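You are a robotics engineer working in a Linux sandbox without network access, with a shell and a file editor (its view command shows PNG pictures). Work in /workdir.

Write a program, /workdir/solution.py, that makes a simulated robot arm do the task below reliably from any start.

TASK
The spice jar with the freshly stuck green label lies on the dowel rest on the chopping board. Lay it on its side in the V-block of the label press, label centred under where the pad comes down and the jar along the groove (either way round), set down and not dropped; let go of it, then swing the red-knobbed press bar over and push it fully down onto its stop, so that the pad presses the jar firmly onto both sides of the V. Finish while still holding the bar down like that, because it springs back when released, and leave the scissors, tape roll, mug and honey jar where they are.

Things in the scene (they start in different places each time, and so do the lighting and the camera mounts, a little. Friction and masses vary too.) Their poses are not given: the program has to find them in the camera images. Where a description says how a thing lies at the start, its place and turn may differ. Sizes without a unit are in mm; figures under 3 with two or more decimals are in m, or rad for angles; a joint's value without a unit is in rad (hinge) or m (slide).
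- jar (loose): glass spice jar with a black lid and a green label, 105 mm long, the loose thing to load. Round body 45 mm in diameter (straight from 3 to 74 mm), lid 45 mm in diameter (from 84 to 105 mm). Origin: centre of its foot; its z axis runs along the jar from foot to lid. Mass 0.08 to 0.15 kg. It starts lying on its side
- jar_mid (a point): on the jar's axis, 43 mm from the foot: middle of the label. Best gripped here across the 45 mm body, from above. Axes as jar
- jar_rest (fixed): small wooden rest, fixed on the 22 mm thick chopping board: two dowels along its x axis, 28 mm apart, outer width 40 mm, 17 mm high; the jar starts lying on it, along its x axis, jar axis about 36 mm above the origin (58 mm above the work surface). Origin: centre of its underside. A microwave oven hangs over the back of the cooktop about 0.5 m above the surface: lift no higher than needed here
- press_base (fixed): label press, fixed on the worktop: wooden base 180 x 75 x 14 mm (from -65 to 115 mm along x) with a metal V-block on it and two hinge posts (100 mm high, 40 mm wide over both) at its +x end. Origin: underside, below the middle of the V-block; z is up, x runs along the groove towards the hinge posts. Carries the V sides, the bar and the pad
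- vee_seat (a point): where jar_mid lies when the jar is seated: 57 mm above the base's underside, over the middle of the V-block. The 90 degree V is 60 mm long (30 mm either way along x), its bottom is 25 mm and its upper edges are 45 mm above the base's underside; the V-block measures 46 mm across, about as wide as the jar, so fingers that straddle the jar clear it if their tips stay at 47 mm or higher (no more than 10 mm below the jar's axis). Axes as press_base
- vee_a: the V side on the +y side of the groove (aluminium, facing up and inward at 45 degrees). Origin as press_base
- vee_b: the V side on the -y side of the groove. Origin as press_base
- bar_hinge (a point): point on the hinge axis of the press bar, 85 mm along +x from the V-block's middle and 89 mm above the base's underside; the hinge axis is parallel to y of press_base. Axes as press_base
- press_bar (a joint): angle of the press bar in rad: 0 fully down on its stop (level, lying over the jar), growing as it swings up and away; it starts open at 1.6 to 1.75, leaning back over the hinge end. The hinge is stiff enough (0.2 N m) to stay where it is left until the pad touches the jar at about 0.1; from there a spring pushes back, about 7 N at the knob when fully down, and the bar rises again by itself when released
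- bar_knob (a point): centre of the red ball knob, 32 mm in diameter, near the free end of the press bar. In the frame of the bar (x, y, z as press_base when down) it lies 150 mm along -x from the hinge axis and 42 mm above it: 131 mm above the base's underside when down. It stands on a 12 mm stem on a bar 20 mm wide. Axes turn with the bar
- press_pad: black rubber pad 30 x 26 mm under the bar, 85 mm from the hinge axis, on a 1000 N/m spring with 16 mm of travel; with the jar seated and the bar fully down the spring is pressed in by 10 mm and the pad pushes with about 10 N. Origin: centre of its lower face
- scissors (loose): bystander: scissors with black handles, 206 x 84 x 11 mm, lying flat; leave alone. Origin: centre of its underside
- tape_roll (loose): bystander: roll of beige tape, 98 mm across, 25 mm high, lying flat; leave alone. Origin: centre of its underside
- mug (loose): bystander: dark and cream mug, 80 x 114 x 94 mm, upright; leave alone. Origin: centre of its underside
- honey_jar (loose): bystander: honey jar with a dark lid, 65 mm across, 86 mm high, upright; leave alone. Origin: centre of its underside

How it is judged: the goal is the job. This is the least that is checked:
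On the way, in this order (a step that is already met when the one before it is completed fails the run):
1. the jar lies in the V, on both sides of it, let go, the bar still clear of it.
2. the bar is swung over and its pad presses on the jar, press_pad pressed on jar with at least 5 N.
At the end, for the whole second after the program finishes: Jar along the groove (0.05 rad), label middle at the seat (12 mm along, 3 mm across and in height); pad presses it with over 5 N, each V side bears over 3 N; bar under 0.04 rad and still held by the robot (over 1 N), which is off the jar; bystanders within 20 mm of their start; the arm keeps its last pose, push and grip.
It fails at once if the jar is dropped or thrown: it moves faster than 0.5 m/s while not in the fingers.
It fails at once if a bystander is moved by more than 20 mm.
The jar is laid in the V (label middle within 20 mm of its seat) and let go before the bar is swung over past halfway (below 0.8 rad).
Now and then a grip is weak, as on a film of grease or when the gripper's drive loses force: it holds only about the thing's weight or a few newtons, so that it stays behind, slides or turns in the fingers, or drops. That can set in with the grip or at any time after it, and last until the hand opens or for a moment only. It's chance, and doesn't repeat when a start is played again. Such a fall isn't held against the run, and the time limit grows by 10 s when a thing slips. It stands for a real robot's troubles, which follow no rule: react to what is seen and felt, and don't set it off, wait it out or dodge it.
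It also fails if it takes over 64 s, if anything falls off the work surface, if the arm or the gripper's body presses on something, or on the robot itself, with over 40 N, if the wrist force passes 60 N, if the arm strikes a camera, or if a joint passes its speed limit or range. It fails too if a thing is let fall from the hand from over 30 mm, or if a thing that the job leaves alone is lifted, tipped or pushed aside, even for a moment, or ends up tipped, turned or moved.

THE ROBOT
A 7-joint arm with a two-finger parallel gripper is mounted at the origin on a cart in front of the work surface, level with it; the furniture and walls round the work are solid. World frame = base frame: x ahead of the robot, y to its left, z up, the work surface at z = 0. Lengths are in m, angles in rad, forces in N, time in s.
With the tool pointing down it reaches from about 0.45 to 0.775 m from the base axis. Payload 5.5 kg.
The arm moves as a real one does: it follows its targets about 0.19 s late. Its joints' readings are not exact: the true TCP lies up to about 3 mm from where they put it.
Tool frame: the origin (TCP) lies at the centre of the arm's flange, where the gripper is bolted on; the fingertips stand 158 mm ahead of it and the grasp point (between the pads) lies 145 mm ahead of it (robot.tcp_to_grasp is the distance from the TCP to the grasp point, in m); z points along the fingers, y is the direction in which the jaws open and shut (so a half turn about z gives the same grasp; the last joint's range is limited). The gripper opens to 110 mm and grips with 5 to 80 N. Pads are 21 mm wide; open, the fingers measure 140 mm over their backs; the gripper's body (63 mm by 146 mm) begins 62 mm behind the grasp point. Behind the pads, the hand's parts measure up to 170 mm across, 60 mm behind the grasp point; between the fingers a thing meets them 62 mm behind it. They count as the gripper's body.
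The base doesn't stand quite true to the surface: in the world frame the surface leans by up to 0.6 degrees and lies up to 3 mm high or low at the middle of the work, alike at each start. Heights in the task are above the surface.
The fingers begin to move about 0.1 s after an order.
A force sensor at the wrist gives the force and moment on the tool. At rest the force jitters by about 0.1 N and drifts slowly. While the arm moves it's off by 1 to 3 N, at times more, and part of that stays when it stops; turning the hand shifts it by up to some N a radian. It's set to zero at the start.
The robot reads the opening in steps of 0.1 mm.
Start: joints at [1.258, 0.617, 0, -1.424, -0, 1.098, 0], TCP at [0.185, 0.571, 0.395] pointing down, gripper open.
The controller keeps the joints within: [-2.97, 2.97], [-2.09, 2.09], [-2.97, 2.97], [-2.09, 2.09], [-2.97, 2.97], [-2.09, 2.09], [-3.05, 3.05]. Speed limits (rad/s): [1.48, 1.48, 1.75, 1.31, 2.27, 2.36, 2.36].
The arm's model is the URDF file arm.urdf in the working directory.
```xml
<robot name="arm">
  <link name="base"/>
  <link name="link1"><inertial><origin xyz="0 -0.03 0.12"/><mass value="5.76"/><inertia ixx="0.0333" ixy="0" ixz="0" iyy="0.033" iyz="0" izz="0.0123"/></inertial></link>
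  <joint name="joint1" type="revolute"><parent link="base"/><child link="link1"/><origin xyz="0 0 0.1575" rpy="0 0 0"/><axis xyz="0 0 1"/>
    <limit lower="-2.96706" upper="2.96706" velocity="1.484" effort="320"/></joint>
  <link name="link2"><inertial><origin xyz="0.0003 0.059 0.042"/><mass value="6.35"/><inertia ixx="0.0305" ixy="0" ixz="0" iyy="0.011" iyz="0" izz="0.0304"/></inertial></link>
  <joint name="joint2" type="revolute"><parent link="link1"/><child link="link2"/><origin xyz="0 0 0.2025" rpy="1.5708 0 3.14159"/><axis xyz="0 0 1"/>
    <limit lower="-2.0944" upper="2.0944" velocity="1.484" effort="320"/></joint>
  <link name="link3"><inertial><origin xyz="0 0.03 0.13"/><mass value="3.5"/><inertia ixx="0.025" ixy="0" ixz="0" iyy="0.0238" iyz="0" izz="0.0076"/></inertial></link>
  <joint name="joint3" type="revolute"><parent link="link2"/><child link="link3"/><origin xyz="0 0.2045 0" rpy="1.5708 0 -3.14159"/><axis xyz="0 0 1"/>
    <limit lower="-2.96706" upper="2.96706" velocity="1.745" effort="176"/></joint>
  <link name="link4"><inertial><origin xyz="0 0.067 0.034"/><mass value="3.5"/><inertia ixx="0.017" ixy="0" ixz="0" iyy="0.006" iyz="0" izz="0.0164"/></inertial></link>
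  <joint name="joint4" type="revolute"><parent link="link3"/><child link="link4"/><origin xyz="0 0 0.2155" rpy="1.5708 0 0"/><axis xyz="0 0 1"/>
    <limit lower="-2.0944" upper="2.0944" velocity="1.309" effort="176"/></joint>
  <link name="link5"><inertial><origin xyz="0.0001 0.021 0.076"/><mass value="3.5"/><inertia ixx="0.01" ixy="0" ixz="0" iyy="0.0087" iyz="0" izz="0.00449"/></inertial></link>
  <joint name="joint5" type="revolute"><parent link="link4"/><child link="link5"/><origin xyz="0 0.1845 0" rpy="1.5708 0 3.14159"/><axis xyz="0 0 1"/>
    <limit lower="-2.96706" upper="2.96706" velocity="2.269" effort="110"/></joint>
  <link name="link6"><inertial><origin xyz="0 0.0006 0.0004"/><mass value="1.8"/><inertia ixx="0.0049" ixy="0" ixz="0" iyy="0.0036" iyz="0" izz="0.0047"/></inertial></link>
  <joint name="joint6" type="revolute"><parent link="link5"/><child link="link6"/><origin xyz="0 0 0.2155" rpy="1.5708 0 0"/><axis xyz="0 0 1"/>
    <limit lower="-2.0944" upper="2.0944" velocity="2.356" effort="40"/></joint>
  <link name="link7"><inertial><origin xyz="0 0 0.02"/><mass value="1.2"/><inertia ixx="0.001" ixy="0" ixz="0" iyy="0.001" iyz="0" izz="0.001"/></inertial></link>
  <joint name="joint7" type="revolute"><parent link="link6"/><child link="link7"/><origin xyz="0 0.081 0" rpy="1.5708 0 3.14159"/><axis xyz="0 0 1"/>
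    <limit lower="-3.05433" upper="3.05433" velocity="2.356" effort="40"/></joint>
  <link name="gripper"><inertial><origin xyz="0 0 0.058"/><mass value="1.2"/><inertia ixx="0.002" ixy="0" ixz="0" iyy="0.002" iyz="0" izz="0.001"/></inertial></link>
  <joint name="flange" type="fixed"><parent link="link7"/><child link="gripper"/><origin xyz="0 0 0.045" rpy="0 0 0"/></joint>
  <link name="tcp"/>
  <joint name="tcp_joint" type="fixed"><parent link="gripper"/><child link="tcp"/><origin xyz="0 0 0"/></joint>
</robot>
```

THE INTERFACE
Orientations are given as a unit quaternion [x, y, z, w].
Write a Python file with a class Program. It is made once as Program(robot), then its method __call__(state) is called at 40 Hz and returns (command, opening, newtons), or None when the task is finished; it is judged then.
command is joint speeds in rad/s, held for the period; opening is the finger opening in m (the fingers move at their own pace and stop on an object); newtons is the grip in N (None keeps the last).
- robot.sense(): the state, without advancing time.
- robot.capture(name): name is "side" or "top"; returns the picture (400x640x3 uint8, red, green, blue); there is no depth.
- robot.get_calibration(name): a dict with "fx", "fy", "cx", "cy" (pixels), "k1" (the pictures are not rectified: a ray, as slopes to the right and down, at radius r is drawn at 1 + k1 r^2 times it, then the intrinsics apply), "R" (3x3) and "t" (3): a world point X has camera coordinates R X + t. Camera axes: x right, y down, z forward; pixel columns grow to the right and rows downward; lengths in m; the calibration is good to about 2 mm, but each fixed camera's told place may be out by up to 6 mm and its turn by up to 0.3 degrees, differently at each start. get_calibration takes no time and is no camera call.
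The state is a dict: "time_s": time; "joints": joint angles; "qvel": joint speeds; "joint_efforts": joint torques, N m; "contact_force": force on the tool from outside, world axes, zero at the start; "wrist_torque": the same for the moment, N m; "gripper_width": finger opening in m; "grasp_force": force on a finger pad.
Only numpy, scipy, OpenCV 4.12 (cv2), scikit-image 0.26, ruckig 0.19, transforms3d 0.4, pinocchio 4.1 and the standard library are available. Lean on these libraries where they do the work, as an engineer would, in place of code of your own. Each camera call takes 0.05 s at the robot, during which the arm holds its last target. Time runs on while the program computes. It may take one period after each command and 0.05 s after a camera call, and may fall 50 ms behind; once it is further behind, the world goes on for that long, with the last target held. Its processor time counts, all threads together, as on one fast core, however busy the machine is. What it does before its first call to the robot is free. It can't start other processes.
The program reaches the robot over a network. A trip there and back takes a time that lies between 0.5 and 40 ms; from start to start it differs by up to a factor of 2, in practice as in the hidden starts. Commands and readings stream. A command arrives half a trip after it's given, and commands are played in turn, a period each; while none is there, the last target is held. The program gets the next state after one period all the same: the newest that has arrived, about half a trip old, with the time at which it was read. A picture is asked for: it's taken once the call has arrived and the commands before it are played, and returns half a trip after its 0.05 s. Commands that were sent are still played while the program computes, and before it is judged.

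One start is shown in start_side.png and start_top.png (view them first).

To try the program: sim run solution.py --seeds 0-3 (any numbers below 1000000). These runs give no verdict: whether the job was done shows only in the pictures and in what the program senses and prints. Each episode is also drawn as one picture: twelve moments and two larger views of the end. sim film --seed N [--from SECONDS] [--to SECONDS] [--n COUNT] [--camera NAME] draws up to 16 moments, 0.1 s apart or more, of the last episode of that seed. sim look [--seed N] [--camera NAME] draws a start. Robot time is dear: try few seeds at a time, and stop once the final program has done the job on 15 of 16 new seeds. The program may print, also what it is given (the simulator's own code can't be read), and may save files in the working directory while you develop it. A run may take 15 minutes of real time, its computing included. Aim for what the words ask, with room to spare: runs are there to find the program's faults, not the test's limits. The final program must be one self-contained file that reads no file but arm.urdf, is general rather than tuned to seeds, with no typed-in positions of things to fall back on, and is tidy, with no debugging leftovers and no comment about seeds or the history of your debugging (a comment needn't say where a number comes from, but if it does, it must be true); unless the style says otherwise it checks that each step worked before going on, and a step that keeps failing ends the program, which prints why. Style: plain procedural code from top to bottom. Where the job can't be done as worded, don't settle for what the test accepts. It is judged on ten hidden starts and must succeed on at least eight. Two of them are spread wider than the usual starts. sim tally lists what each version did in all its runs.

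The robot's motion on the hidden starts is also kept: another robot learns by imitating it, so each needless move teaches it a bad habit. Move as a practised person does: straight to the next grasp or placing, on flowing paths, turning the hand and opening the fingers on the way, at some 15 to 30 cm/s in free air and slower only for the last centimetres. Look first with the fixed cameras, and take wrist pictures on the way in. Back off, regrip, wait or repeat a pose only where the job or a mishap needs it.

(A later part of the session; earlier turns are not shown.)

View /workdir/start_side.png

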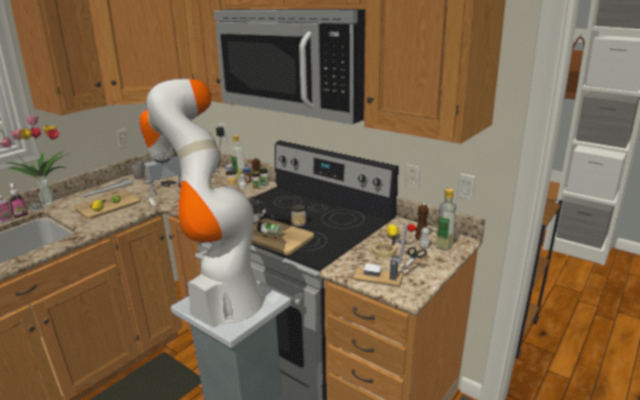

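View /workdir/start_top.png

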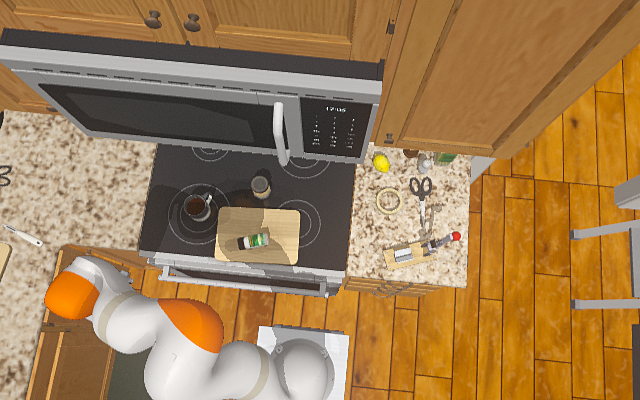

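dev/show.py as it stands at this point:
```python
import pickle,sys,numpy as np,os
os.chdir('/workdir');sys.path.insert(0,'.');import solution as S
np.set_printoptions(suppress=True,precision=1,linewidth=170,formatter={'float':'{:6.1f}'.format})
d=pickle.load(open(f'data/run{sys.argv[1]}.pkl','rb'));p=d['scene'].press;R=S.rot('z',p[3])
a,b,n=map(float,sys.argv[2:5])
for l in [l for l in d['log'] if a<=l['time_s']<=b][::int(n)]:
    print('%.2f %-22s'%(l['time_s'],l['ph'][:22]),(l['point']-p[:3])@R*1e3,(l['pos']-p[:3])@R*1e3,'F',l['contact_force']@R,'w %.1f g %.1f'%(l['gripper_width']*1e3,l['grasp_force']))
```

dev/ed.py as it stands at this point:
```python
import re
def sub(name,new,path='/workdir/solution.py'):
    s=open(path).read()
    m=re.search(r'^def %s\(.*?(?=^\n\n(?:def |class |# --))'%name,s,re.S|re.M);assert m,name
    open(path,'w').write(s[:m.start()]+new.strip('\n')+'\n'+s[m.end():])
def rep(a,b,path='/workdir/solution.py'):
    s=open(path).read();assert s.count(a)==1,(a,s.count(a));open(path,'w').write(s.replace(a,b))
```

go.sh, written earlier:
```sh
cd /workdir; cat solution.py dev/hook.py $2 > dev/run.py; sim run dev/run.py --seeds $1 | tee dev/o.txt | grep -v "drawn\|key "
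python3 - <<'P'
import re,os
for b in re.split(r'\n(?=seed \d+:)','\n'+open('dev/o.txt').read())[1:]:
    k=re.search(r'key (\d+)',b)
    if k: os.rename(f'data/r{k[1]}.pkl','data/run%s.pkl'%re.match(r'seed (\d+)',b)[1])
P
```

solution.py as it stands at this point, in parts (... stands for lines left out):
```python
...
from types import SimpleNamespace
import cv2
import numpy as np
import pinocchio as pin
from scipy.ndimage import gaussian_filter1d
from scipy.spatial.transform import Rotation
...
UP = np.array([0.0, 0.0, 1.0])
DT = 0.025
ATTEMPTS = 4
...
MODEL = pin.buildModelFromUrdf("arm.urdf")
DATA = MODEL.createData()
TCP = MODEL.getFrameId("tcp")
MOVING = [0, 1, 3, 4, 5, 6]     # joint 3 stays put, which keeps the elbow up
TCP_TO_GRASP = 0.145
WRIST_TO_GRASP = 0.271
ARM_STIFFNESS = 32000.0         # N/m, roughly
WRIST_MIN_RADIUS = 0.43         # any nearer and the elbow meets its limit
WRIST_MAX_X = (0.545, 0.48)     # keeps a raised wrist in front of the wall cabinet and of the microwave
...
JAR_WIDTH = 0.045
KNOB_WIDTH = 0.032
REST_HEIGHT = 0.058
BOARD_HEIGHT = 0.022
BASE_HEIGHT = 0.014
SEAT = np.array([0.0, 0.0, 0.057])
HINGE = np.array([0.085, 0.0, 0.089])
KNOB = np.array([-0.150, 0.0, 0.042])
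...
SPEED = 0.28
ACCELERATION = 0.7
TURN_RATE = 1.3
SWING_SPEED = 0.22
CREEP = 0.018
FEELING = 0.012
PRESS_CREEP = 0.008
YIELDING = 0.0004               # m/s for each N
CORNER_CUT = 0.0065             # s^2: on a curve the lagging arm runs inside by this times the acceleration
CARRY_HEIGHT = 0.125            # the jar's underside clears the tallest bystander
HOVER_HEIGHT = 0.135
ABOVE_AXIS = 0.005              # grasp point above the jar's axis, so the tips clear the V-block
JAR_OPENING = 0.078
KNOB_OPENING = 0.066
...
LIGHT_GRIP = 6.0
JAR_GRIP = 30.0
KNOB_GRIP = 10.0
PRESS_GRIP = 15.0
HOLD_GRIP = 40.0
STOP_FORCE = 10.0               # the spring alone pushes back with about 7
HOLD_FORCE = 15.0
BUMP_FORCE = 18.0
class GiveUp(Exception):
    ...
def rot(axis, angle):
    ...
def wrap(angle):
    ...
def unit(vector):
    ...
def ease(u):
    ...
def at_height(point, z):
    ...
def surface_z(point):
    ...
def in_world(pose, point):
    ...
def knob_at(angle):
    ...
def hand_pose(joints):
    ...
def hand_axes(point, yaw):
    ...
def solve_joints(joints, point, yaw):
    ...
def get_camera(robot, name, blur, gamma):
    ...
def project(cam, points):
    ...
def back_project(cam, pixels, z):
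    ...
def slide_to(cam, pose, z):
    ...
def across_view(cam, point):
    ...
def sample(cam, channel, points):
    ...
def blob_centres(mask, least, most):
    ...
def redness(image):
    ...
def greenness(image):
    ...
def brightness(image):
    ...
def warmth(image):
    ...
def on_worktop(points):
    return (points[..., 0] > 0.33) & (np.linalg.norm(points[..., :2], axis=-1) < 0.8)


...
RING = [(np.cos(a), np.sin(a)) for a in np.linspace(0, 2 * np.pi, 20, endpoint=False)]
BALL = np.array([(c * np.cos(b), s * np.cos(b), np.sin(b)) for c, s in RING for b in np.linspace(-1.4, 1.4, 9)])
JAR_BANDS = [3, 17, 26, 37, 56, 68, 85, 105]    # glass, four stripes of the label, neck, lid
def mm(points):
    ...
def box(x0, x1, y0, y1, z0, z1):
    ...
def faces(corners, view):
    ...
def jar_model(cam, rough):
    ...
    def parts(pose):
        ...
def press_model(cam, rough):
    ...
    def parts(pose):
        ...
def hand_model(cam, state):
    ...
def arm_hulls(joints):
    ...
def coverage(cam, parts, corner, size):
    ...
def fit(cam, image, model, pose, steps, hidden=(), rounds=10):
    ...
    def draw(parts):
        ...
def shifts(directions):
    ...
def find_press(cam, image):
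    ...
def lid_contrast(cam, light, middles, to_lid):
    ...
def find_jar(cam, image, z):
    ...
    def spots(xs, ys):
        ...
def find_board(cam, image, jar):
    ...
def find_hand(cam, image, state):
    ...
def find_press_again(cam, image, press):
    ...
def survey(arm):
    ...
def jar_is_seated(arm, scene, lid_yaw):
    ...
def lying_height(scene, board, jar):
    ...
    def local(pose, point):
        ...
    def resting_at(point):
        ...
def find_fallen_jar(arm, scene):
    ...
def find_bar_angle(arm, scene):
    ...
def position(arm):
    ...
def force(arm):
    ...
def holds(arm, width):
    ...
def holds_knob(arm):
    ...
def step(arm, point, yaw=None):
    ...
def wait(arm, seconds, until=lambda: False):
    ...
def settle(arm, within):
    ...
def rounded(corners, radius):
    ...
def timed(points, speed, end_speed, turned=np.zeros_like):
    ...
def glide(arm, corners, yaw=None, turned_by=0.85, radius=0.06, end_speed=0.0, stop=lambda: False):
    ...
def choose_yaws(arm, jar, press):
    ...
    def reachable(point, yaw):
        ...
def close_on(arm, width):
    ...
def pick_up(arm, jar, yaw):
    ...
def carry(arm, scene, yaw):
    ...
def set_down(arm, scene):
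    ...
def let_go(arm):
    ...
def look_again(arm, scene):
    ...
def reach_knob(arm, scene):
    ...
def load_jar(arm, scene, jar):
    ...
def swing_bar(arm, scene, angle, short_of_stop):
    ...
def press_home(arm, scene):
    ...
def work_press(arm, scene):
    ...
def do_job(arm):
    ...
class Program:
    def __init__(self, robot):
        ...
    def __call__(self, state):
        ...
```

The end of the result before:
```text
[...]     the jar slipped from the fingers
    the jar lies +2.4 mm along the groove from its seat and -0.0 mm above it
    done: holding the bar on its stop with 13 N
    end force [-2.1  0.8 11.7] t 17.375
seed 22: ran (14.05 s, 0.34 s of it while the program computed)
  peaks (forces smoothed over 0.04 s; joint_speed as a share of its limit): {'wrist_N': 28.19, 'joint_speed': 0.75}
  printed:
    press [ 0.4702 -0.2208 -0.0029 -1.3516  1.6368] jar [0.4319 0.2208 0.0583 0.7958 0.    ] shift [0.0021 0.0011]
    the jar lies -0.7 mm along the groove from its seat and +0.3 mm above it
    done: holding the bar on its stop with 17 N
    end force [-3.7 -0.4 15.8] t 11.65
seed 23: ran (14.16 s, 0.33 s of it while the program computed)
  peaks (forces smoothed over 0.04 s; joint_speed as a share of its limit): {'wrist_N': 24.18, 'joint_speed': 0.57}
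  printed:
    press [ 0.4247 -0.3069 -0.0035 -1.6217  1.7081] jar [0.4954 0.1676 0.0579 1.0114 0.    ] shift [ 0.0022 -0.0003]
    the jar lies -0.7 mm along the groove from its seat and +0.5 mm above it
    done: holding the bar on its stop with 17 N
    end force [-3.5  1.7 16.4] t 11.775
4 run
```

```bash
cd /workdir; python3 dev/show.py 21 3.1 5 3 | cut -c1-140; sed -n '1,75p;345,$p' solution.py; awk 'length>120{print FILENAME": "FNR}' solution.py; python3 -m pyflakes solution.py
```

```text
3.12 pick_up/close_on/wait  [-535.1   42.2   66.7] [-535.2   42.1   69.0] F [  -0.1   -0.2   -0.8] w 78.0 g 0.0
3.19 pick_up/close_on/wait  [-535.1   42.2   66.7] [-535.2   42.2   67.8] F [   0.1    0.2   -0.0] w 66.5 g 0.0
3.27 pick_up/close_on       [-535.1   42.2   67.2] [-535.1   42.1   67.2] F [  -0.4   -2.0    6.6] w 45.3 g 6.0
3.34 carry/glide            [-535.1   42.2   67.3] [-535.1   42.0   67.0] F [   0.7   -4.9    9.9] w 44.9 g 30.1
3.42 carry/glide            [-535.1   42.2   68.9] [-535.2   42.0   67.1] F [   0.4   -3.8    5.7] w 44.9 g 30.0
3.49 carry/glide            [-535.1   42.2   73.0] [-535.1   42.1   67.2] F [  -0.3   -0.1   -1.1] w 45.3 g 7.6
3.57 carry/glide            [-535.1   42.2   81.5] [-535.1   42.2   68.1] F [  -0.5   -0.2   -1.4] w 45.3 g 6.6
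3.64 carry/glide            [-535.1   42.2   93.8] [-535.1   42.1   70.8] F [  -0.1   -0.4   -2.4] w 45.3 g 6.5
3.72 carry/glide            [-533.1   42.3  106.5] [-535.1   42.1   76.1] F [  -0.4   -0.1   -1.7] w 45.2 g 6.5
3.79 carry/glide            [-524.6   42.8  115.5] [-535.0   42.1   84.7] F [   0.4   -3.0    3.2] w 41.1 g 7.3
3.87 look_again/wait        [-524.6   42.8  115.5] [-533.8   42.2   95.2] F [  -0.6  -10.2   13.5] w 21.7 g 8.4
3.94 look_again/wait        [-524.6   42.8  115.5] [-530.4   42.7  104.3] F [   0.0   -1.3    2.1] w 5.8 g 0.0
4.02 look_again/wait        [-524.6   42.8  115.5] [-527.6   43.0  110.0] F [   0.6   -0.6    1.4] w 25.2 g 0.0
4.09 look_again/wait        [-524.6   42.8  115.5] [-526.1   42.9  112.8] F [   1.0   -0.2    0.8] w 54.3 g 0.0
4.17 look_again/glide       [-524.6   42.8  115.6] [-525.3   42.9  114.3] F [   0.4    0.2    0.4] w 73.0 g 0.0
4.24 look_again/glide       [-524.6   42.8  116.9] [-524.9   42.8  114.9] F [   0.0    0.3   -0.0] w 77.0 g 0.0
4.32 look_again/glide       [-524.6   42.8  121.3] [-524.8   42.8  115.4] F [  -0.2   -0.0   -0.3] w 77.8 g 0.0
4.39 look_again/glide       [-525.0   42.3  128.8] [-524.7   42.8  116.3] F [   0.0   -0.2   -0.8] w 77.9 g 0.0
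4.47 look_again/glide       [-529.7   36.6  133.6] [-524.6   42.7  118.9] F [   0.6    0.5   -1.2] w 78.0 g 0.0
4.54 look_again/glide       [-537.5   27.3  136.2] [-525.1   42.2  123.5] F [   1.3    1.4    0.3] w 78.0 g 0.0
4.62 look_again/glide       [-547.9   14.8  137.7] [-527.5   39.3  128.3] F [   0.5    0.8    0.7] w 78.0 g 0.0
4.69 look_again/glide       [-560.6   -0.5  138.2] [-532.5   33.5  132.2] F [   0.8    0.8   -0.9] w 78.0 g 0.0
4.77 look_again/glide       [-574.0  -16.7  138.2] [-540.3   24.4  134.9] F [   2.1    1.6    1.8] w 78.0 g 0.0
4.84 look_again/glide       [-587.4  -32.9  138.2] [-550.5   12.4  136.5] F [   2.0    1.5    1.2] w 78.0 g 0.0
4.92 look_again/glide       [-600.8  -49.0  138.2] [-562.3   -1.6  137.4] F [  -1.3   -0.9    1.5] w 78.0 g 0.0
4.99 look_again/glide       [-614.1  -65.2  138.2] [-575.0  -16.7  137.8] F [   0.9    0.7    1.3] w 78.0 g 0.0
"""Lay the spice jar in the V-block of the label press and hold the press bar down on it.

The top camera finds the jar and the press. The side camera sees both the press and the hand,
which ties the pictures to the arm. The last millimetres are found by touch.
Lengths are in m, except in the shape models, which are in mm.
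"""
from types import SimpleNamespace

import cv2
import numpy as np
import pinocchio as pin
from scipy.ndimage import gaussian_filter1d
from scipy.spatial.transform import Rotation

cv2.setNumThreads(1)

UP = np.array([0.0, 0.0, 1.0])
DT = 0.025
ATTEMPTS = 4

# Robot
MODEL = pin.buildModelFromUrdf("arm.urdf")
DATA = MODEL.createData()
TCP = MODEL.getFrameId("tcp")
MOVING = [0, 1, 3, 4, 5, 6]     # joint 3 stays put, which keeps the elbow up
TCP_TO_GRASP = 0.145
WRIST_TO_GRASP = 0.271
ARM_STIFFNESS = 32000.0         # N/m, roughly
WRIST_MIN_RADIUS = 0.43         # any nearer and the elbow meets its limit
WRIST_MAX_X = (0.545, 0.48)     # keeps a raised wrist in front of the wall cabinet and of the microwave

# Things
JAR_WIDTH = 0.045
KNOB_WIDTH = 0.032
REST_HEIGHT = 0.058
BOARD_HEIGHT = 0.022
BASE_HEIGHT = 0.014
SEAT = np.array([0.0, 0.0, 0.057])
HINGE = np.array([0.085, 0.0, 0.089])
KNOB = np.array([-0.150, 0.0, 0.042])

# Motion
SPEED = 0.28
ACCELERATION = 0.7
TURN_RATE = 1.3
SWING_SPEED = 0.22
CREEP = 0.018
FEELING = 0.012
PRESS_CREEP = 0.008
YIELDING = 0.0004               # m/s for each N
CORNER_CUT = 0.0065             # s^2: on a curve the lagging arm runs inside by this times the acceleration
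CARRY_HEIGHT = 0.125            # the jar's underside clears the tallest bystander
HOVER_HEIGHT = 0.135
ABOVE_AXIS = 0.005              # grasp point above the jar's axis, so the tips clear the V-block
JAR_OPENING = 0.078
KNOB_OPENING = 0.066

# Forces, in N
LIGHT_GRIP = 6.0
JAR_GRIP = 30.0
KNOB_GRIP = 10.0
PRESS_GRIP = 15.0
HOLD_GRIP = 40.0
STOP_FORCE = 10.0               # the spring alone pushes back with about 7
HOLD_FORCE = 15.0
BUMP_FORCE = 18.0


class GiveUp(Exception):
    """A step has failed for good."""


# ---------------------------------------------------------------- geometry

def rot(axis, angle):
        if abs(move).max() < 0.06:
            break
    return pose, 1 - (miss ** 2).mean() / seen[used].var(0).mean()


def shifts(directions):
    """Fitting steps that move a model without turning it."""
    return np.c_[0.002 * np.array(directions), np.zeros((len(directions), 2))]


# ---------------------------------------------------------------- finding things

def find_press(cam, image):
    """From above: swing the press round each red blob until a grey V lies on a wooden base."""
    warm, light = warmth(image), brightness(image)
    yaws = np.arange(-np.pi, np.pi, 0.02)
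    turns = rot("z", yaws[:, None]).transpose(0, 2, 1)
    vee = mm([(x, y, 38) for x in (-22, -8, 8, 22) for y in (-14, 14)])
    wood = mm([(x, y, 14) for x in (-50, -25, 0, 25, 50) for y in (-32, 0, 32) if y or abs(x) > 40])
    best, rough = 0.15, None
    for pixel in blob_centres(redness(image), 25, 200):
        for angle in (1.6, 1.675, 1.75):
            local = knob_at(angle)
            knob = back_project(cam, pixel, local[2])
            if not on_worktop(knob):
                continue
            on_vee = knob + (vee - local) @ turns
            wooden = sample(cam, warm, knob + (wood - local) @ turns)
            score = wooden.mean(1) - wooden.std(1)
            score += (0.2 * sample(cam, light, on_vee) - abs(sample(cam, warm, on_vee))).mean(1)
            i = score.argmax()
            if score[i] > best:
                best, rough = score[i], np.r_[knob - local @ turns[i], yaws[i], angle]
    if rough is None:
        return None
    steps = np.diag([0.0015, 0.0015, 0, 0.015, 0.015])[[0, 1, 3, 4]]
    rough = slide_to(cam, rough, surface_z(rough))
    pose, match = fit(cam, image, press_model(cam, rough), rough, steps)
    return pose if match > 0.35 else None


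def lid_contrast(cam, light, middles, to_lid):
    """For each point, taken as the middle of the jar's visible side: is the neck paler than the lid?"""
    light = sample(cam, light, middles[:, None] + np.outer([0.030, 0.036, 0.049, 0.055], to_lid))
    neck, lid = light[:, :2].min(1), light[:, 2:].max(1)
    return (neck - lid) / (neck + lid + 0.1)


def find_jar(cam, image, z):
    """From above, its axis at height z: a pale body with green on it, a white neck and a dark lid."""
    light, green = brightness(image), greenness(image)
    woody = np.maximum(warmth(image) - 0.08, 0) * (green < 0.03)
    haze = cv2.GaussianBlur(green, (0, 0), 4)
    pixels = np.argwhere(haze > 0.015)
    middles = back_project(cam, pixels[:, ::-1], z + 0.02)
    amount = haze[tuple(pixels.T)] * on_worktop(middles)
    order = np.argsort(-amount)[:400]
    middles = middles[order[amount[order] > 0]]
    if not len(middles):
        return None

    def spots(xs, ys):
        return mm([(x, y, 0) for x in xs for y in ys])

    green = np.minimum(green, 0.15)
    cues = [(np.minimum(light, 0.35) + 1.5 * green - woody, spots((-22, -10, 0, 10, 20), (-17, -8, 0, 8, 17))),
            (np.minimum(light, 0.35) - 2 * woody - 2.5 * green, spots((-36, 33), (-14, 0, 14))),
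            (-2.5 * green, spots((-20, 0, 20), (-29, 29)))]
    best, rough = 0.7, None
    for yaw in np.arange(-np.pi, np.pi, 0.1):
        turn = rot("z", yaw)
        score = np.min([lid_contrast(cam, light, middles + y * turn[:, 1], turn[:, 0]) for y in (-0.011, 0, 0.011)], 0)
        score += sum(sample(cam, cue, middles[:, None] + where @ turn.T).mean(1) for cue, where in cues)
        if score.max() > best:
            best, rough = score.max(), np.r_[middles[score.argmax(), :2], z, yaw, 0]
    if rough is None:
        return None
    steps = np.diag([0.0015, 0.0015, 0, 0.04, 0])[[0, 1, 3]]
    pose, match = fit(cam, image, jar_model(cam, rough), rough, steps)

    # The black cooktop beyond the foot can pass for a lid, but the neck is whiter than the foot.
    ends = in_world(pose, spots((31, 36, -31, -36), (-8, 0, 8)) + 0.02 * UP).reshape(2, -1, 3)
    neck, foot = sample(cam, image.min(2), ends).mean(1)
    if foot > 1.1 * neck and lid_contrast(cam, light, pose[None, :3] + 0.02 * UP, -rot("z", pose[3])[:, 0])[0] > 0.2:
        rough = pose + (0, 0, 0, np.pi, 0)
        pose, match = fit(cam, image, jar_model(cam, rough), rough, steps)
    return pose if match > 0.5 else None


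def find_board(cam, image, jar):
    """Outline of the chopping board: the patch of light wood round the jar on its rest."""
    light, warm = brightness(image), warmth(image)
    around = in_world(jar, np.array([[(0.06 * c, 0.045 * s, -0.036) for c, s in RING]]))
    wood = (light > 0.6 * np.median(sample(cam, light, around))) & (warm > 0.5 * np.median(sample(cam, warm, around)))
    patches = cv2.connectedComponents(cv2.morphologyEx(wood.astype(np.uint8), cv2.MORPH_OPEN, np.ones((3, 3))))[1]
    columns, rows = project(cam, around[0]).round().astype(int).T
    board = np.bincount(patches[rows, columns], minlength=2)[1:].argmax() + 1
    points = back_project(cam, np.argwhere(patches == board)[:, ::-1], surface_z(jar) + BOARD_HEIGHT)
    return cv2.convexHull(points[:, :2].astype(np.float32))


def find_hand(cam, image, state):
    """From the side: how far from where the joints put it the hand appears, as a pose."""
    model, hulls = hand_model(cam, state), arm_hulls(state["joints"])
    steps = shifts(across_view(cam, hand_pose(state["joints"])[0]))
    tries = [fit(cam, image, model, np.array([i, j]) @ steps, steps, hulls, rounds=3)
             for i in (-8, -4, 0, 4, 8) for j in (-3, 3)]
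    pose, match = fit(cam, image, model, max(tries, key=lambda result: result[1])[0], steps, hulls)
    return pose if match > 0.35 else None


def find_press_again(cam, image, press):
    """From the side: where the press that was found from above appears, starting from its knob."""
    knob = in_world(press, knob_at(press[4]))
    misses = [pixel - project(cam, knob) for pixel in blob_centres(redness(image), 6, 150)]
    miss = min((m for m in misses if np.linalg.norm(m) < 12), key=np.linalg.norm, default=np.zeros(2))
    steps = shifts(across_view(cam, in_world(press, SEAT)))
    pixels_per_step = project(cam, knob + steps[:, :3]) - project(cam, knob)
    rough = press + np.linalg.solve(pixels_per_step.T, miss) @ steps
    pose, match = fit(cam, image, press_model(cam, press), rough, steps)
    return pose if match > 0.35 else None


def survey(arm):
    """Find the jar and the press, and how far each camera's view is shifted from the arm's frame."""
    top, side = get_camera(arm.robot, "top", 0.65, 1.3), get_camera(arm.robot, "side", 1.0, 2.2)
    for _ in range(ATTEMPTS):
        above, beside = arm.robot.capture("top"), arm.robot.capture("side")
        press, jar = find_press(top, above), find_jar(top, above, REST_HEIGHT)
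        if press is not None and jar is not None:
            break
    else:
        raise GiveUp("the top camera doesn't show the " + ("press" if press is None else "jar"))

    hand_shift, side_press = find_hand(side, beside, arm.state), find_press_again(side, beside, press)
    if hand_shift is None or side_press is None:
        raise GiveUp("the side camera doesn't show both the hand and the press")

    # The side view is sharp across its line of sight, but only about as good as the top view along it.
    hand, middle = hand_pose(arm.state["joints"])[0], in_world(press, SEAT)
    pixel_shift = project(side, hand + hand_shift[:3]) - project(side, hand)
    error = middle - back_project(side, project(side, in_world(side_press, SEAT)) - pixel_shift, middle[2])
    right = across_view(side, middle)[0]
    sideways = right * (error @ right)
    top_shift = np.r_[0.95 * sideways + 0.55 * (error - sideways), 0, 0]
    press, jar = press - top_shift, slide_to(top, jar, surface_z(jar) + REST_HEIGHT) - top_shift
    scene = SimpleNamespace(press=press, top=top, top_shift=top_shift, top_image=above, rest=jar,
                            side=side, side_shift=side_press - press, side_image=beside)
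    return scene, jar


def jar_is_seated(arm, scene, lid_yaw):
    """From the side: does the jar lie in the V, with its label in the middle?"""
    cam, image = scene.side, arm.robot.capture("side")
    seat = in_world(scene.press, SEAT) + scene.side_shift[:3]
    groove = rot("z", scene.press[3])[:, 0]
    to_lid = groove * np.sign(np.cos(lid_yaw - scene.press[3]))
    facing = unit(np.cross(groove, np.cross(cam.eye - seat, groove)))
    girth = [JAR_WIDTH / 2 * (np.cos(a) * facing + np.sin(a) * np.cross(facing, groove)) for a in np.linspace(-1, 1, 9)]
    offsets = np.linspace(-0.06, 0.06, 61)
    places = seat + np.outer(offsets, groove)
    skin = places[:, None] + girth

    light, empty = brightness(image), brightness(scene.side_image)
    if np.corrcoef(sample(cam, light, skin).ravel(), sample(cam, empty, skin).ravel())[0, 1] > 0.8:
        return False
    green = sample(cam, greenness(image), skin).max(1)
    near_label = abs(offsets - np.average(offsets, weights=green ** 2 + 1e-9)) < 0.014
    contrast = lid_contrast(cam, light, skin[:, 4], to_lid) * near_label
    if contrast.max() < 0.1:
        return False
    rough = np.r_[places[contrast.argmax()], np.arctan2(to_lid[1], to_lid[0]), 0]
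    pose, match = fit(cam, image, jar_model(cam, rough), rough, shifts([groove, UP]))
    along, up = (pose[:3] - seat) @ groove, pose[2] - seat[2]
    print(f"the jar lies {1e3 * along:+.1f} mm along the groove from its seat and {1e3 * up:+.1f} mm above it")
    return match > 0.4 and abs(along) < 0.008 and abs(up) < 0.008


def lying_height(scene, board, jar):
    """Height of the jar's axis above the surface, from what there is under it."""
    def local(pose, point):
        return (point - pose[:3]) @ rot("z", pose[3])

    def resting_at(point):
        x, y, _ = local(scene.press, point)
        if -0.065 < x < 0.115 and abs(y) < 0.037:
            return JAR_WIDTH / 2 + BASE_HEIGHT
        return JAR_WIDTH / 2 + BOARD_HEIGHT * (cv2.pointPolygonTest(board, tuple(point[:2]), False) > 0)
< truncated lines 290-327 >
...rm.state["contact_force"] - arm.tare


def holds(arm, width):
    return abs(arm.state["gripper_width"] - width) < 0.006


def holds_knob(arm):
    return holds(arm, KNOB_WIDTH) and arm.state["grasp_force"] > 2


def step(arm, point, yaw=None):
    """Send the hand's target to a nearby point."""
    arm.point, arm.yaw = point, arm.yaw if yaw is None else yaw
    speeds = (solve_joints(arm.joints, arm.point, arm.yaw) - arm.joints) / DT
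    speeds /= max(1, (abs(speeds) / (0.85 * MODEL.velocityLimit)).max())
    arm.joints = arm.joints + speeds * DT
    yield speeds, arm.opening, arm.grip


def wait(arm, seconds, until=lambda: False):
    for _ in range(round(seconds / DT)):
        if until():
            return True
        yield from step(arm, arm.point)
    return until()


def settle(arm, within):
    yield from wait(arm, 0.8, lambda: np.linalg.norm(position(arm) - arm.point) < within)


def rounded(corners, radius):
    """Closely spaced points along a polyline whose corners are rounded off."""
    points, u = [corners[0]], np.linspace(0, 1, 30)[:, None]
    for before, corner, after in zip(corners, corners[1:], corners[2:]):
        legs = [before - corner, after - corner]
        a, b = [corner + leg * min(0.5, radius / (np.linalg.norm(leg) + 1e-9)) for leg in legs]
        points.extend((1 - u) ** 2 * a + 2 * u * (1 - u) * corner + u ** 2 * b)
    return np.array(points + [corners[-1]])


def timed(points, speed, end_speed, turned=np.zeros_like):
    """A path's points, one a period, with smooth speed; and how far the hand has turned at each.

    turned gives the hand's turn from the share of the path that is done.
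    """
    lengths = np.r_[0, np.cumsum(np.linalg.norm(np.diff(points, axis=0), axis=1) + 1e-9)]
    s, ds = np.linspace(0, lengths[-1], 200, retstep=True)
    path = np.column_stack([np.interp(s, lengths, axis) for axis in points.T])
    bend = gaussian_filter1d(np.linalg.norm(np.gradient(np.gradient(path, ds, axis=0), ds, axis=0), axis=1), 2)
    limit = np.minimum(np.sqrt(1.5 * ACCELERATION / (bend + 1e-6)), speed)
    limit = np.minimum(limit, TURN_RATE / (abs(np.gradient(turned(s / s[-1]), ds)) + 1e-6))
    limit[0], limit[-1] = 0, end_speed
    pace = np.sqrt((limit ** 2 + 2 * ACCELERATION * abs(s[:, None] - s)).min(1))
    times = np.r_[0, np.cumsum(2 * ds / (pace[1:] + pace[:-1]))]
    done = gaussian_filter1d(np.interp(np.arange(-2 * DT, times[-1] + 3 * DT, DT), times, s), 1.0)
    return np.column_stack([np.interp(done, s, axis) for axis in path.T]), turned(done / s[-1])


def glide(arm, corners, yaw=None, turned_by=0.85, radius=0.06, end_speed=0.0, stop=lambda: False):
    """Flow past the corners, turning the hand on the way. False if stopped, or if it bumps."""
    first, turn = arm.yaw, 0.0 if yaw is None else yaw - arm.yaw
    path = rounded([arm.point] + corners, radius)
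    points, turns = timed(path, SPEED, end_speed, lambda done: turn * ease((done - 0.05) / (turned_by - 0.05)))
    for point, turned in zip(points, turns):
        push = force(arm)
        if np.linalg.norm(push) > (BUMP_FORCE if push @ (point - arm.point) < 0 else 2 * BUMP_FORCE):
            print("the hand bumped into something")
            yield from step(arm, position(arm))
            return False
        if stop():
            return False
        yield from step(arm, point, first + turned)
    return True


def choose_yaws(arm, jar, press):
    """Hand yaws at the jar and at the press, and the lid's heading in the press.

    Of the ways round that the last joint allows, take the least turning, and rather with the
    lid away from the hinge posts.
    """
    def reachable(point, yaw):
        return abs(np.arctan2(point[1], point[0]) - yaw + arm.twist) < 2.95

    knobs = [in_world(press, knob_at(angle)) for angle in (0, press[4])]
    options = []
    for pick in jar[3] + np.pi * np.arange(-3, 4):
        for place in press[3] + np.pi * np.arange(-3, 4):
            if reachable(jar, pick) and all(reachable(knob, place) for knob in knobs):
                lid = jar[3] + place - pick
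                cost = 0.5 * abs(pick - arm.yaw) + abs(place - pick) + 1.5 * (np.cos(lid - press[3]) > 0)
                options.append((cost, pick, place, lid))
    return min(options)[1:]


# ---------------------------------------------------------------- the steps of the job

def close_on(arm, width):
    """Close lightly. If one finger is stopped first, move the hand over to centre the thing."""
    arm.opening, arm.grip = 0.0, LIGHT_GRIP
    yield from wait(arm, 0.7, lambda: arm.state["grasp_force"] > 0.6 * LIGHT_GRIP)
    yield from step(arm, at_height(arm.point, position(arm)[2]))
    yield from step(arm, arm.point)
    jaws = rot("z", arm.yaw)[:, 1]
    push, slack = force(arm) @ jaws, np.clip((arm.state["gripper_width"] - width) / 2, 0, 0.015)
    if abs(push) > 5:
        shift = (position(arm) - arm.point) @ jaws + np.sign(push) * slack
        for point in np.linspace(arm.point, arm.point + shift * jaws, 2 + int(abs(shift) / 0.001))[1:]:
            yield from step(arm, point)
        yield from wait(arm, 0.4, lambda: arm.state["gripper_width"] < width + 0.002)
    return holds(arm, width)


def pick_up(arm, jar, yaw):
    """Reach the jar from above and grip it. Round a fallen jar the fingers feel their way down."""
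    grasp = jar[:3] + ABOVE_AXIS * UP
    fallen = jar[2] < REST_HEIGHT - 0.008
    arm.opening = JAR_OPENING
    corners = [at_height(grasp, HOVER_HEIGHT), grasp + fallen * 0.016 * UP]
    if not (yield from glide(arm, corners, yaw, radius=0.05, end_speed=fallen * FEELING)):
        return False
    arm.tare = arm.state["contact_force"]
    while arm.point[2] > grasp[2] + 1e-4:
        if force(arm)[2] > 6:
            yield from step(arm, position(arm) + 0.001 * UP)
            if arm.point[2] > grasp[2] + 0.005:
                return False
            break
        yield from step(arm, arm.point - FEELING * DT * UP)
    yield from settle(arm, 0.007)
    held = yield from close_on(arm, JAR_WIDTH)
    arm.grip = JAR_GRIP
    return held


def carry(arm, scene, yaw):
    """Bring the jar over the V, on a curve that stays well over the worktop. False if it is lost on the way."""
    goal = in_world(scene.press, SEAT) + (ABOVE_AXIS + 0.008) * UP
    for _ in range(2):
        corners = [at_height(arm.point, CARRY_HEIGHT), goal + 0.045 * UP, goal]
        if np.linalg.norm(corners[1] - corners[0]) > 0.25:
            halfway = (corners[0] + corners[1]) / 2
            halfway[:2] *= max(1, 0.49 / np.hypot(*halfway[:2]))
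            corners.insert(1, halfway)
        arrived = yield from glide(arm, corners, yaw, turned_by=0.5, radius=0.08, end_speed=CREEP,
                                   stop=lambda: not holds(arm, JAR_WIDTH))
        if arrived or np.linalg.norm((position(arm) - goal)[:2]) < 0.015:
            return True
        if not holds(arm, JAR_WIDTH):
            return False
    raise GiveUp("the way to the press is blocked")


def set_down(arm, scene):
    """Lower the jar into the V; if it meets one side first, follow that side down to the other.

    It is held so lightly that it slides in the fingers rather than jams.
    """
    seat, across = in_world(scene.press, SEAT)[2] + ABOVE_AXIS, rot("z", scene.press[3])[:, 1]
    arm.grip = LIGHT_GRIP
    in_air, downhill = [force(arm)], 0
    for _ in range(100):
        push, height = force(arm) - np.median(in_air, axis=0), position(arm)[2] - seat
        if not holds(arm, JAR_WIDTH) or height < -0.005 or push[2] > BUMP_FORCE:
            break
        if not downhill and push[2] > 1.5 and abs(push @ across) > max(2.0, 0.3 * push[2]):
            downhill, arm.point = np.sign(push @ across), at_height(arm.point, position(arm)[2])
        elif push[2] > 3.5 and downhill * (push @ across) < 0.3 * push[2] and height < 0.010:
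            break
        elif not downhill:
            in_air.append(force(arm))
        yield from step(arm, arm.point + CREEP * DT * (downhill * across - UP))
    yield from step(arm, position(arm))


def let_go(arm):
    """Open gently at first, so that the fingers ease the jar down to the bottom of the V."""
    width = min(arm.state["gripper_width"], JAR_WIDTH)
    for gap in np.linspace(0.001, 0.012, 9):
        arm.opening = width + gap
        yield from step(arm, arm.point)
    arm.opening = KNOB_OPENING
    yield from wait(arm, 0.6, lambda: arm.state["gripper_width"] > JAR_WIDTH + 0.004)


def look_again(arm, scene):
    """Swing the arm out of the cameras' way and find the jar once it lies still."""
    arm.opening = JAR_OPENING
    yield from wait(arm, 0.5, lambda: arm.state["gripper_width"] > JAR_OPENING - 0.01)
    start = arm.point
    bearing = np.arctan2(start[1], start[0])
    corners = [at_height(start, max(start[2], HOVER_HEIGHT))]
    if start[2] > HOVER_HEIGHT + 0.05:      # at the knob: back off the bar first
        corners = list(in_world(scene.press, np.array([[0.04, 0, start[2]], [-0.05, 0, HOVER_HEIGHT]])))
    for aside in (max(bearing, -0.3) + 0.75, 1.25):
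        lookout = np.array([0.5 * np.cos(aside), 0.5 * np.sin(aside), HOVER_HEIGHT])
        halfway = (corners[-1] + lookout) / 2
        halfway[:2] *= 0.51 / np.hypot(*halfway[:2])
        yaw = aside + arm.twist - np.clip(arm.joints[6], -2.5, 2.5)
        if not (yield from glide(arm, corners + [halfway, lookout], yaw)):
            raise GiveUp("the arm's way is blocked")
        yield from settle(arm, 0.02)
        jar = find_fallen_jar(arm, scene)
        for _ in range(12 if jar is not None else 0):
            yield from wait(arm, 0.2)
            before, jar = jar, find_fallen_jar(arm, scene)
            if jar is None:
                break
            if np.linalg.norm(jar[:2] - before[:2]) < 0.002:
                return jar
        corners = [lookout + 0.001 * UP]
    raise GiveUp("the jar isn't to be seen lying still within reach")


def reach_knob(arm, scene):
    """Rise from the V and slide the open fingers along the upright bar to its knob."""
    knob = knob_at(scene.press[4])
    corners = in_world(scene.press, np.array([[0, 0, 0.13], [0.04, 0, knob[2]], knob]))
    if not (yield from glide(arm, list(corners))):
        raise GiveUp("the way to the knob is blocked")
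    yield from settle(arm, 0.006)


def load_jar(arm, scene, jar):
    """Get the jar into the V; ends with the fingers closing on the knob."""
    for attempt in range(ATTEMPTS):
        if attempt:
            jar = yield from look_again(arm, scene)
        pick_yaw, place_yaw, lid_yaw = choose_yaws(arm, jar, scene.press)
        if not (yield from pick_up(arm, jar, pick_yaw)):
            print("the fingers missed the jar")
            continue
        if not (yield from carry(arm, scene, place_yaw)):
            print("the jar slipped from the fingers")
            continue
        yield from set_down(arm, scene)
        yield from let_go(arm)
        yield from reach_knob(arm, scene)
        arm.tare, arm.opening = arm.state["contact_force"], 0.0
        yield from step(arm, arm.point)
        if jar_is_seated(arm, scene, lid_yaw):
            return
        print("the jar isn't seated")
    raise GiveUp("the jar could not be laid in the V")


def swing_bar(arm, scene, angle, short_of_stop):
    """Lead the knob round its hinge to just short of the stop, yielding to forces off its circle."""
    axes, hinge = rot("z", scene.press[3]), in_world(scene.press, HINGE)
    offset = arm.point - in_world(scene.press, knob_at(angle))
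    arc = in_world(scene.press, np.array([knob_at(a) for a in np.linspace(angle, min(short_of_stop, angle - 0.005), 100)]))
    points = timed(arc, SWING_SPEED, PRESS_CREEP)[0]
    arm.grip = KNOB_GRIP
    for point, velocity in zip(points, np.gradient(points, DT, axis=0)):
        push = force(arm)
        if not holds_knob(arm) or np.linalg.norm(push) > 2 * BUMP_FORCE:
            return False
        for free in (axes[:, 1], unit(position(arm) - offset - hinge)):
            offset += YIELDING * DT * (push @ free) * free
        if point[2] < hinge[2] + 0.08:
            arm.grip = PRESS_GRIP
        bulge = CORNER_CUT * (velocity @ velocity) / (KNOB @ KNOB) * (point - hinge)
        yield from step(arm, point + offset + bulge)
    return True


def press_home(arm, scene):
    """Push on until the stop is felt over the spring's force, and stay leaning on it.

    Until then the grip is moderate, so that the knob would slide before the force got large.
    """
    down = rot("z", scene.press[3]) @ unit(knob_at(0) - knob_at(0.02))
    lowest = arm.point[2] - 0.015
    while force(arm)[2] < STOP_FORCE:
        if not holds_knob(arm) or position(arm)[2] < lowest:
            return False
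        yield from step(arm, arm.point + PRESS_CREEP * DT * down)
    yield from step(arm, position(arm) - HOLD_FORCE / ARM_STIFFNESS * UP)
    yield from wait(arm, 0.1)
    arm.grip = HOLD_GRIP
    for _ in range(4):
        yield from wait(arm, 0.3)
        if force(arm)[2] > STOP_FORCE or not holds_knob(arm):
            return holds_knob(arm)
        yield from step(arm, arm.point - (HOLD_FORCE - force(arm)[2]) / ARM_STIFFNESS * UP)
    return False


def work_press(arm, scene):
    """Bring the bar down, taking the knob afresh if it slips from the fingers."""
    angle = scene.press[4]
    for attempt in range(ATTEMPTS):
        if attempt:
            print("the knob isn't held")
            arm.opening = KNOB_OPENING
            yield from step(arm, position(arm))
            yield from wait(arm, 0.45)
            arm.tare = arm.state["contact_force"]
            angle = find_bar_angle(arm, scene)
            knob = in_world(scene.press, knob_at(angle))
            yield from glide(arm, [at_height(arm.point, max(knob[2], arm.point[2])), knob], radius=0.03)
            yield from settle(arm, 0.004)
        if not (yield from close_on(arm, KNOB_WIDTH)):
            continue
        if (yield from swing_bar(arm, scene, angle, 0.06 if attempt else 0.02)) and (yield from press_home(arm, scene)):
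            return
    raise GiveUp("the bar could not be pressed down")


def do_job(arm):
    arm.joints = np.array(arm.state["joints"])
    arm.point, axes = hand_pose(arm.joints)
    arm.yaw = np.arctan2(axes[1, 0], axes[0, 0])
    arm.twist = arm.joints[6] - arm.joints[0] + arm.yaw     # last joint = bearing - yaw + twist
    try:
        scene, jar = survey(arm)
        yield from load_jar(arm, scene, jar)
        yield from work_press(arm, scene)
        print(f"done: holding the bar on its stop with {force(arm)[2]:.0f} N")
    except GiveUp as reason:
        print("giving up:", reason)


class Program:
    def __init__(self, robot):
        self.arm = SimpleNamespace(robot=robot, state=None, tare=np.zeros(3), opening=JAR_OPENING, grip=JAR_GRIP)
        self.job = do_job(self.arm)

    def __call__(self, state):
        self.arm.state = state
        return next(self.job, None)
solution.py: 822
```

```bash
cd /workdir; cat > dev/e11.py <<'E'
from ed import *
sub('carry','''
def regrip(arm, place):
    """Put the jar back where it has just been lifted from and take it afresh."""
    arm.grip = LIGHT_GRIP
    if not (yield from glide(arm, [place], stop=lambda: not holds(arm, JAR_WIDTH))):
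        return False
    yield from settle(arm, 0.004)
    arm.opening = JAR_WIDTH + 0.015
    yield from wait(arm, 0.6, lambda: arm.state["gripper_width"] > JAR_WIDTH + 0.008)
    held = yield from close_on(arm, JAR_WIDTH)
    arm.grip = JAR_GRIP
    return held


def carry(arm, scene, yaw):
    """Bring the jar over the V, on a curve that stays well over the worktop. False if it is lost on the way."""
    goal = in_world(scene.press, SEAT) + (ABOVE_AXIS + 0.008) * UP
    place = arm.point

    def weak_at_lift_off():
        return (arm.state["time_s"] > began + 0.25 and arm.state["grasp_force"] < JAR_GRIP / 2
                and np.linalg.norm(position(arm) - place) < 0.012)

    for _ in range(ATTEMPTS):
        corners = [at_height(arm.point, CARRY_HEIGHT), goal + 0.045 * UP, goal]
        if np.linalg.norm(corners[1] - corners[0]) > 0.25:
            halfway = (corners[0] + corners[1]) / 2
            halfway[:2] *= max(1, 0.49 / np.hypot(*halfway[:2]))
            corners.insert(1, halfway)
        began = arm.state["time_s"]
        if (yield from glide(arm, corners, yaw, turned_by=0.5, radius=0.08, end_speed=CREEP,
                             stop=lambda: not holds(arm, JAR_WIDTH) or weak_at_lift_off())):
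            return True
        if weak_at_lift_off():
            print("the grip feels weak")
            if not (yield from regrip(arm, place)):
                return False
        elif np.linalg.norm((position(arm) - goal)[:2]) < 0.015:
            return True
        elif not holds(arm, JAR_WIDTH):
            return False
    raise GiveUp("the jar can't be carried to the press")
''')
rep('''    arc = in_world(scene.press, np.array([knob_at(a) for a in np.linspace(angle, min(short_of_stop, angle - 0.005), 100)]))
''','''    angles = np.linspace(angle, min(short_of_stop, angle - 0.005), 100)
    arc = in_world(scene.press, np.array([knob_at(a) for a in angles]))
''')
rep("axis=-1) < 0.8)","axis=-1) < 0.85)")
rep('''"""Get the jar into the V; ends with the fingers closing on the knob."""''','''"""Get the jar into the V. It is checked while the fingers are already closing on the knob."""''')
rep("Lengths are in m, except in the shape models, which are in mm.","Lengths are in m, except those given to mm() and box().")
rep("# Motion\n","# Motion, in m, rad and s\n")
E
cd dev; python3 e11.py; cat > weak.py <<'E'

_Q=Program
class Program(_Q):
    """dev only: caps the grip at lift-off until the hand opens"""
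    def __call__(s,st):
        o=super().__call__(st);L=_REC['log'][-1]
        if o is None: return o
        if not hasattr(s,'t0') and L['ph'].startswith('carry'): s.t0=st['time_s']+(.15,.35)[int(abs(_REC['jar'][0])*1e5)%2];s.on=True
        if getattr(s,'on',0) and st['time_s']>s.t0:
            if o[1]>.05: s.on=False
            return o[0],o[1],5.
        return o
E
cd ..; bash dev/go.sh 24-26 dev/weak.py; python3 dev/show.py 24 2.8 6.2 4 | cut -c1-140
```

```text
seed 24: ran (15.25 s, 0.35 s of it while the program computed)
  peaks (forces smoothed over 0.04 s; joint_speed as a share of its limit): {'wrist_N': 23.3, 'joint_speed': 0.63}
  printed:
    press [ 0.4481 -0.3009 -0.0033 -1.412   1.6614] jar [0.4805 0.2314 0.0584 1.0813 0.    ] shift [-0.0082  0.0115]
    the grip feels weak
    the jar lies +0.2 mm along the groove from its seat and +2.7 mm above it
    done: holding the bar on its stop with 16 N
    end force [-2.8  1.1 15.4] t 12.8667
seed 25: ran (15.86 s, 0.38 s of it while the program computed)
  peaks (forces smoothed over 0.04 s; joint_speed as a share of its limit): {'wrist_N': 22.75, 'joint_speed': 0.57}
  printed:
    press [ 0.442  -0.3533 -0.0038 -1.4839  1.7148] jar [0.4176 0.1153 0.0575 2.0604 0.    ] shift [0.0003 0.0007]
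    the grip feels weak
    the jar lies +1.4 mm along the groove from its seat and +1.7 mm above it
    done: holding the bar on its stop with 15 N
    end force [-3.6  1.5 14.7] t 13.475
seed 26: ran (15.55 s, 0.26 s of it while the program computed)
  peaks (forces smoothed over 0.04 s; joint_speed as a share of its limit): {'wrist_N': 26.92, 'joint_speed': 0.77}
  printed:
    press [ 0.4184 -0.3227 -0.0035 -1.3155  1.6298] jar [0.4734 0.146  0.0578 1.02   0.    ] shift [-0.0066  0.0063]
    the grip feels weak
    the jar lies -0.3 mm along the groove from its seat and +2.6 mm above it
    done: holding the bar on its stop with 19 N
    end force [-4.6  2.9 18.5] t 13.1667
3 run
2.82 pick_up/glide          [-520.5  116.1   67.9] [-522.8  115.1   94.5] F [   0.4    1.7   -1.7] w 78.0 g 0.0
2.92 pick_up/glide          [-520.5  116.1   66.7] [-521.3  115.7   80.8] F [  -0.2    0.2   -1.7] w 78.0 g 0.0
3.02 pick_up/close_on/wait  [-520.5  116.1   66.7] [-520.7  115.9   72.7] F [  -0.3    0.0   -1.0] w 78.0 g 0.0
3.12 pick_up/close_on/wait  [-520.5  116.1   66.7] [-520.6  116.0   69.0] F [  -0.1   -0.0   -0.5] w 78.0 g 0.0
3.22 pick_up/close_on/wait  [-520.5  116.1   66.7] [-520.5  116.1   67.6] F [  -0.2   -0.3   -0.1] w 61.1 g 0.0
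3.32 carry/glide            [-520.5  116.1   67.3] [-520.6  116.0   67.1] F [  -1.8   -3.4    6.7] w 45.3 g 6.0
3.42 carry/glide            [-520.5  116.1   68.9] [-520.6  116.0   67.1] F [  -1.6   -3.3    4.7] w 44.9 g 30.0
3.52 carry/glide            [-520.5  116.1   75.4] [-520.5  116.0   67.4] F [  -0.4   -0.6   -0.9] w 45.3 g 4.3
3.62 carry/regrip/glide     [-520.5  116.1   81.5] [-520.5  116.0   69.3] F [  -0.0   -0.5   -1.6] w 45.3 g 3.9
3.72 carry/regrip/glide     [-520.5  116.1   79.3] [-520.4  116.0   74.6] F [  -0.1   -0.0   -1.0] w 45.3 g 6.0
3.82 carry/regrip/glide     [-520.5  116.1   71.7] [-520.5  116.1   78.4] F [  -0.5    0.1   -0.4] w 45.3 g 5.0
3.92 carry/regrip/glide     [-520.5  116.1   67.5] [-520.5  116.2   77.6] F [  -0.3   -0.1   -0.6] w 45.3 g 5.0
4.02 carry/regrip/settle/wa [-520.5  116.1   67.3] [-520.5  116.1   73.3] F [  -0.2   -0.3   -2.0] w 45.3 g 5.0
4.12 carry/regrip/wait      [-520.5  116.1   67.3] [-520.5  116.0   69.8] F [  -0.1   -0.1   -1.7] w 45.3 g 5.0
4.22 carry/regrip/wait      [-520.5  116.1   67.3] [-520.6  115.8   68.3] F [   0.4   -0.8   -0.3] w 48.2 g 0.0
4.32 carry/regrip/close_on/ [-520.5  116.1   67.3] [-520.5  116.1   67.6] F [  -0.1   -0.4    0.1] w 58.5 g 0.0
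4.42 carry/regrip/close_on/ [-520.5  116.1   67.3] [-520.5  116.1   67.4] F [  -0.1   -0.3   -0.0] w 56.8 g 0.0
4.52 carry/glide            [-520.5  116.1   67.3] [-520.5  116.0   67.4] F [  -0.6   -1.6    3.1] w 45.3 g 6.0
4.62 carry/glide            [-520.5  116.1   69.0] [-520.5  116.0   67.4] F [  -0.7   -2.0    3.3] w 44.9 g 30.0
4.72 carry/glide            [-520.5  116.1   75.5] [-520.5  116.0   67.5] F [  -0.2   -0.2   -1.8] w 44.9 g 30.0
4.82 carry/glide            [-520.5  116.1   89.4] [-520.4  116.0   69.4] F [  -0.0   -0.2   -2.8] w 44.9 g 30.0
4.92 carry/glide            [-518.5  115.8  106.6] [-520.4  115.9   75.5] F [   0.3    0.2   -3.5] w 44.9 g 30.0
5.02 carry/glide            [-505.9  114.2  117.9] [-520.3  116.0   87.0] F [  -0.9    0.5   -1.7] w 44.9 g 30.0
5.12 carry/glide            [-483.6  111.3  124.3] [-517.1  115.7  100.8] F [  -2.2   -0.3   -1.2] w 44.9 g 30.0
5.22 carry/glide            [-456.2  107.8  126.4] [-506.5  114.6  112.3] F [  -2.4    0.8   -1.1] w 44.9 g 30.0
5.32 carry/glide            [-428.5  104.2  126.0] [-487.8  112.4  120.0] F [  -2.2    1.4   -0.4] w 44.9 g 30.0
5.42 carry/glide            [-400.7  100.6  125.3] [-463.7  109.5  123.8] F [  -1.2    0.4   -0.6] w 44.9 g 30.0
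5.52 carry/glide            [-373.0   97.1  124.6] [-437.3  106.3  125.1] F [  -2.2   -0.5   -2.2] w 44.9 g 30.0
5.62 carry/glide            [-345.2   93.5  123.9] [-410.0  102.8  125.1] F [  -0.5    0.8   -1.6] w 44.9 g 30.0
5.72 carry/glide            [-317.5   89.7  123.2] [-382.5   99.3  124.7] F [   0.0    0.9   -0.5] w 44.9 g 30.0
5.82 carry/glide            [-289.8   85.2  122.5] [-354.8   95.7  124.1] F [  -1.5    2.1   -2.5] w 44.9 g 30.0
5.92 carry/glide            [-262.4   79.8  121.8] [-327.2   91.9  123.4] F [  -2.3    0.6   -0.6] w 44.9 g 30.0
6.02 carry/glide            [-235.1   73.4  121.1] [-299.6   87.5  122.8] F [  -0.8    0.6   -1.0] w 44.9 g 30.0
6.12 carry/glide            [-208.1   66.3  120.4] [-272.1   82.3  122.1] F [   0.6   -0.6   -1.4] w 44.9 g 30.0
```

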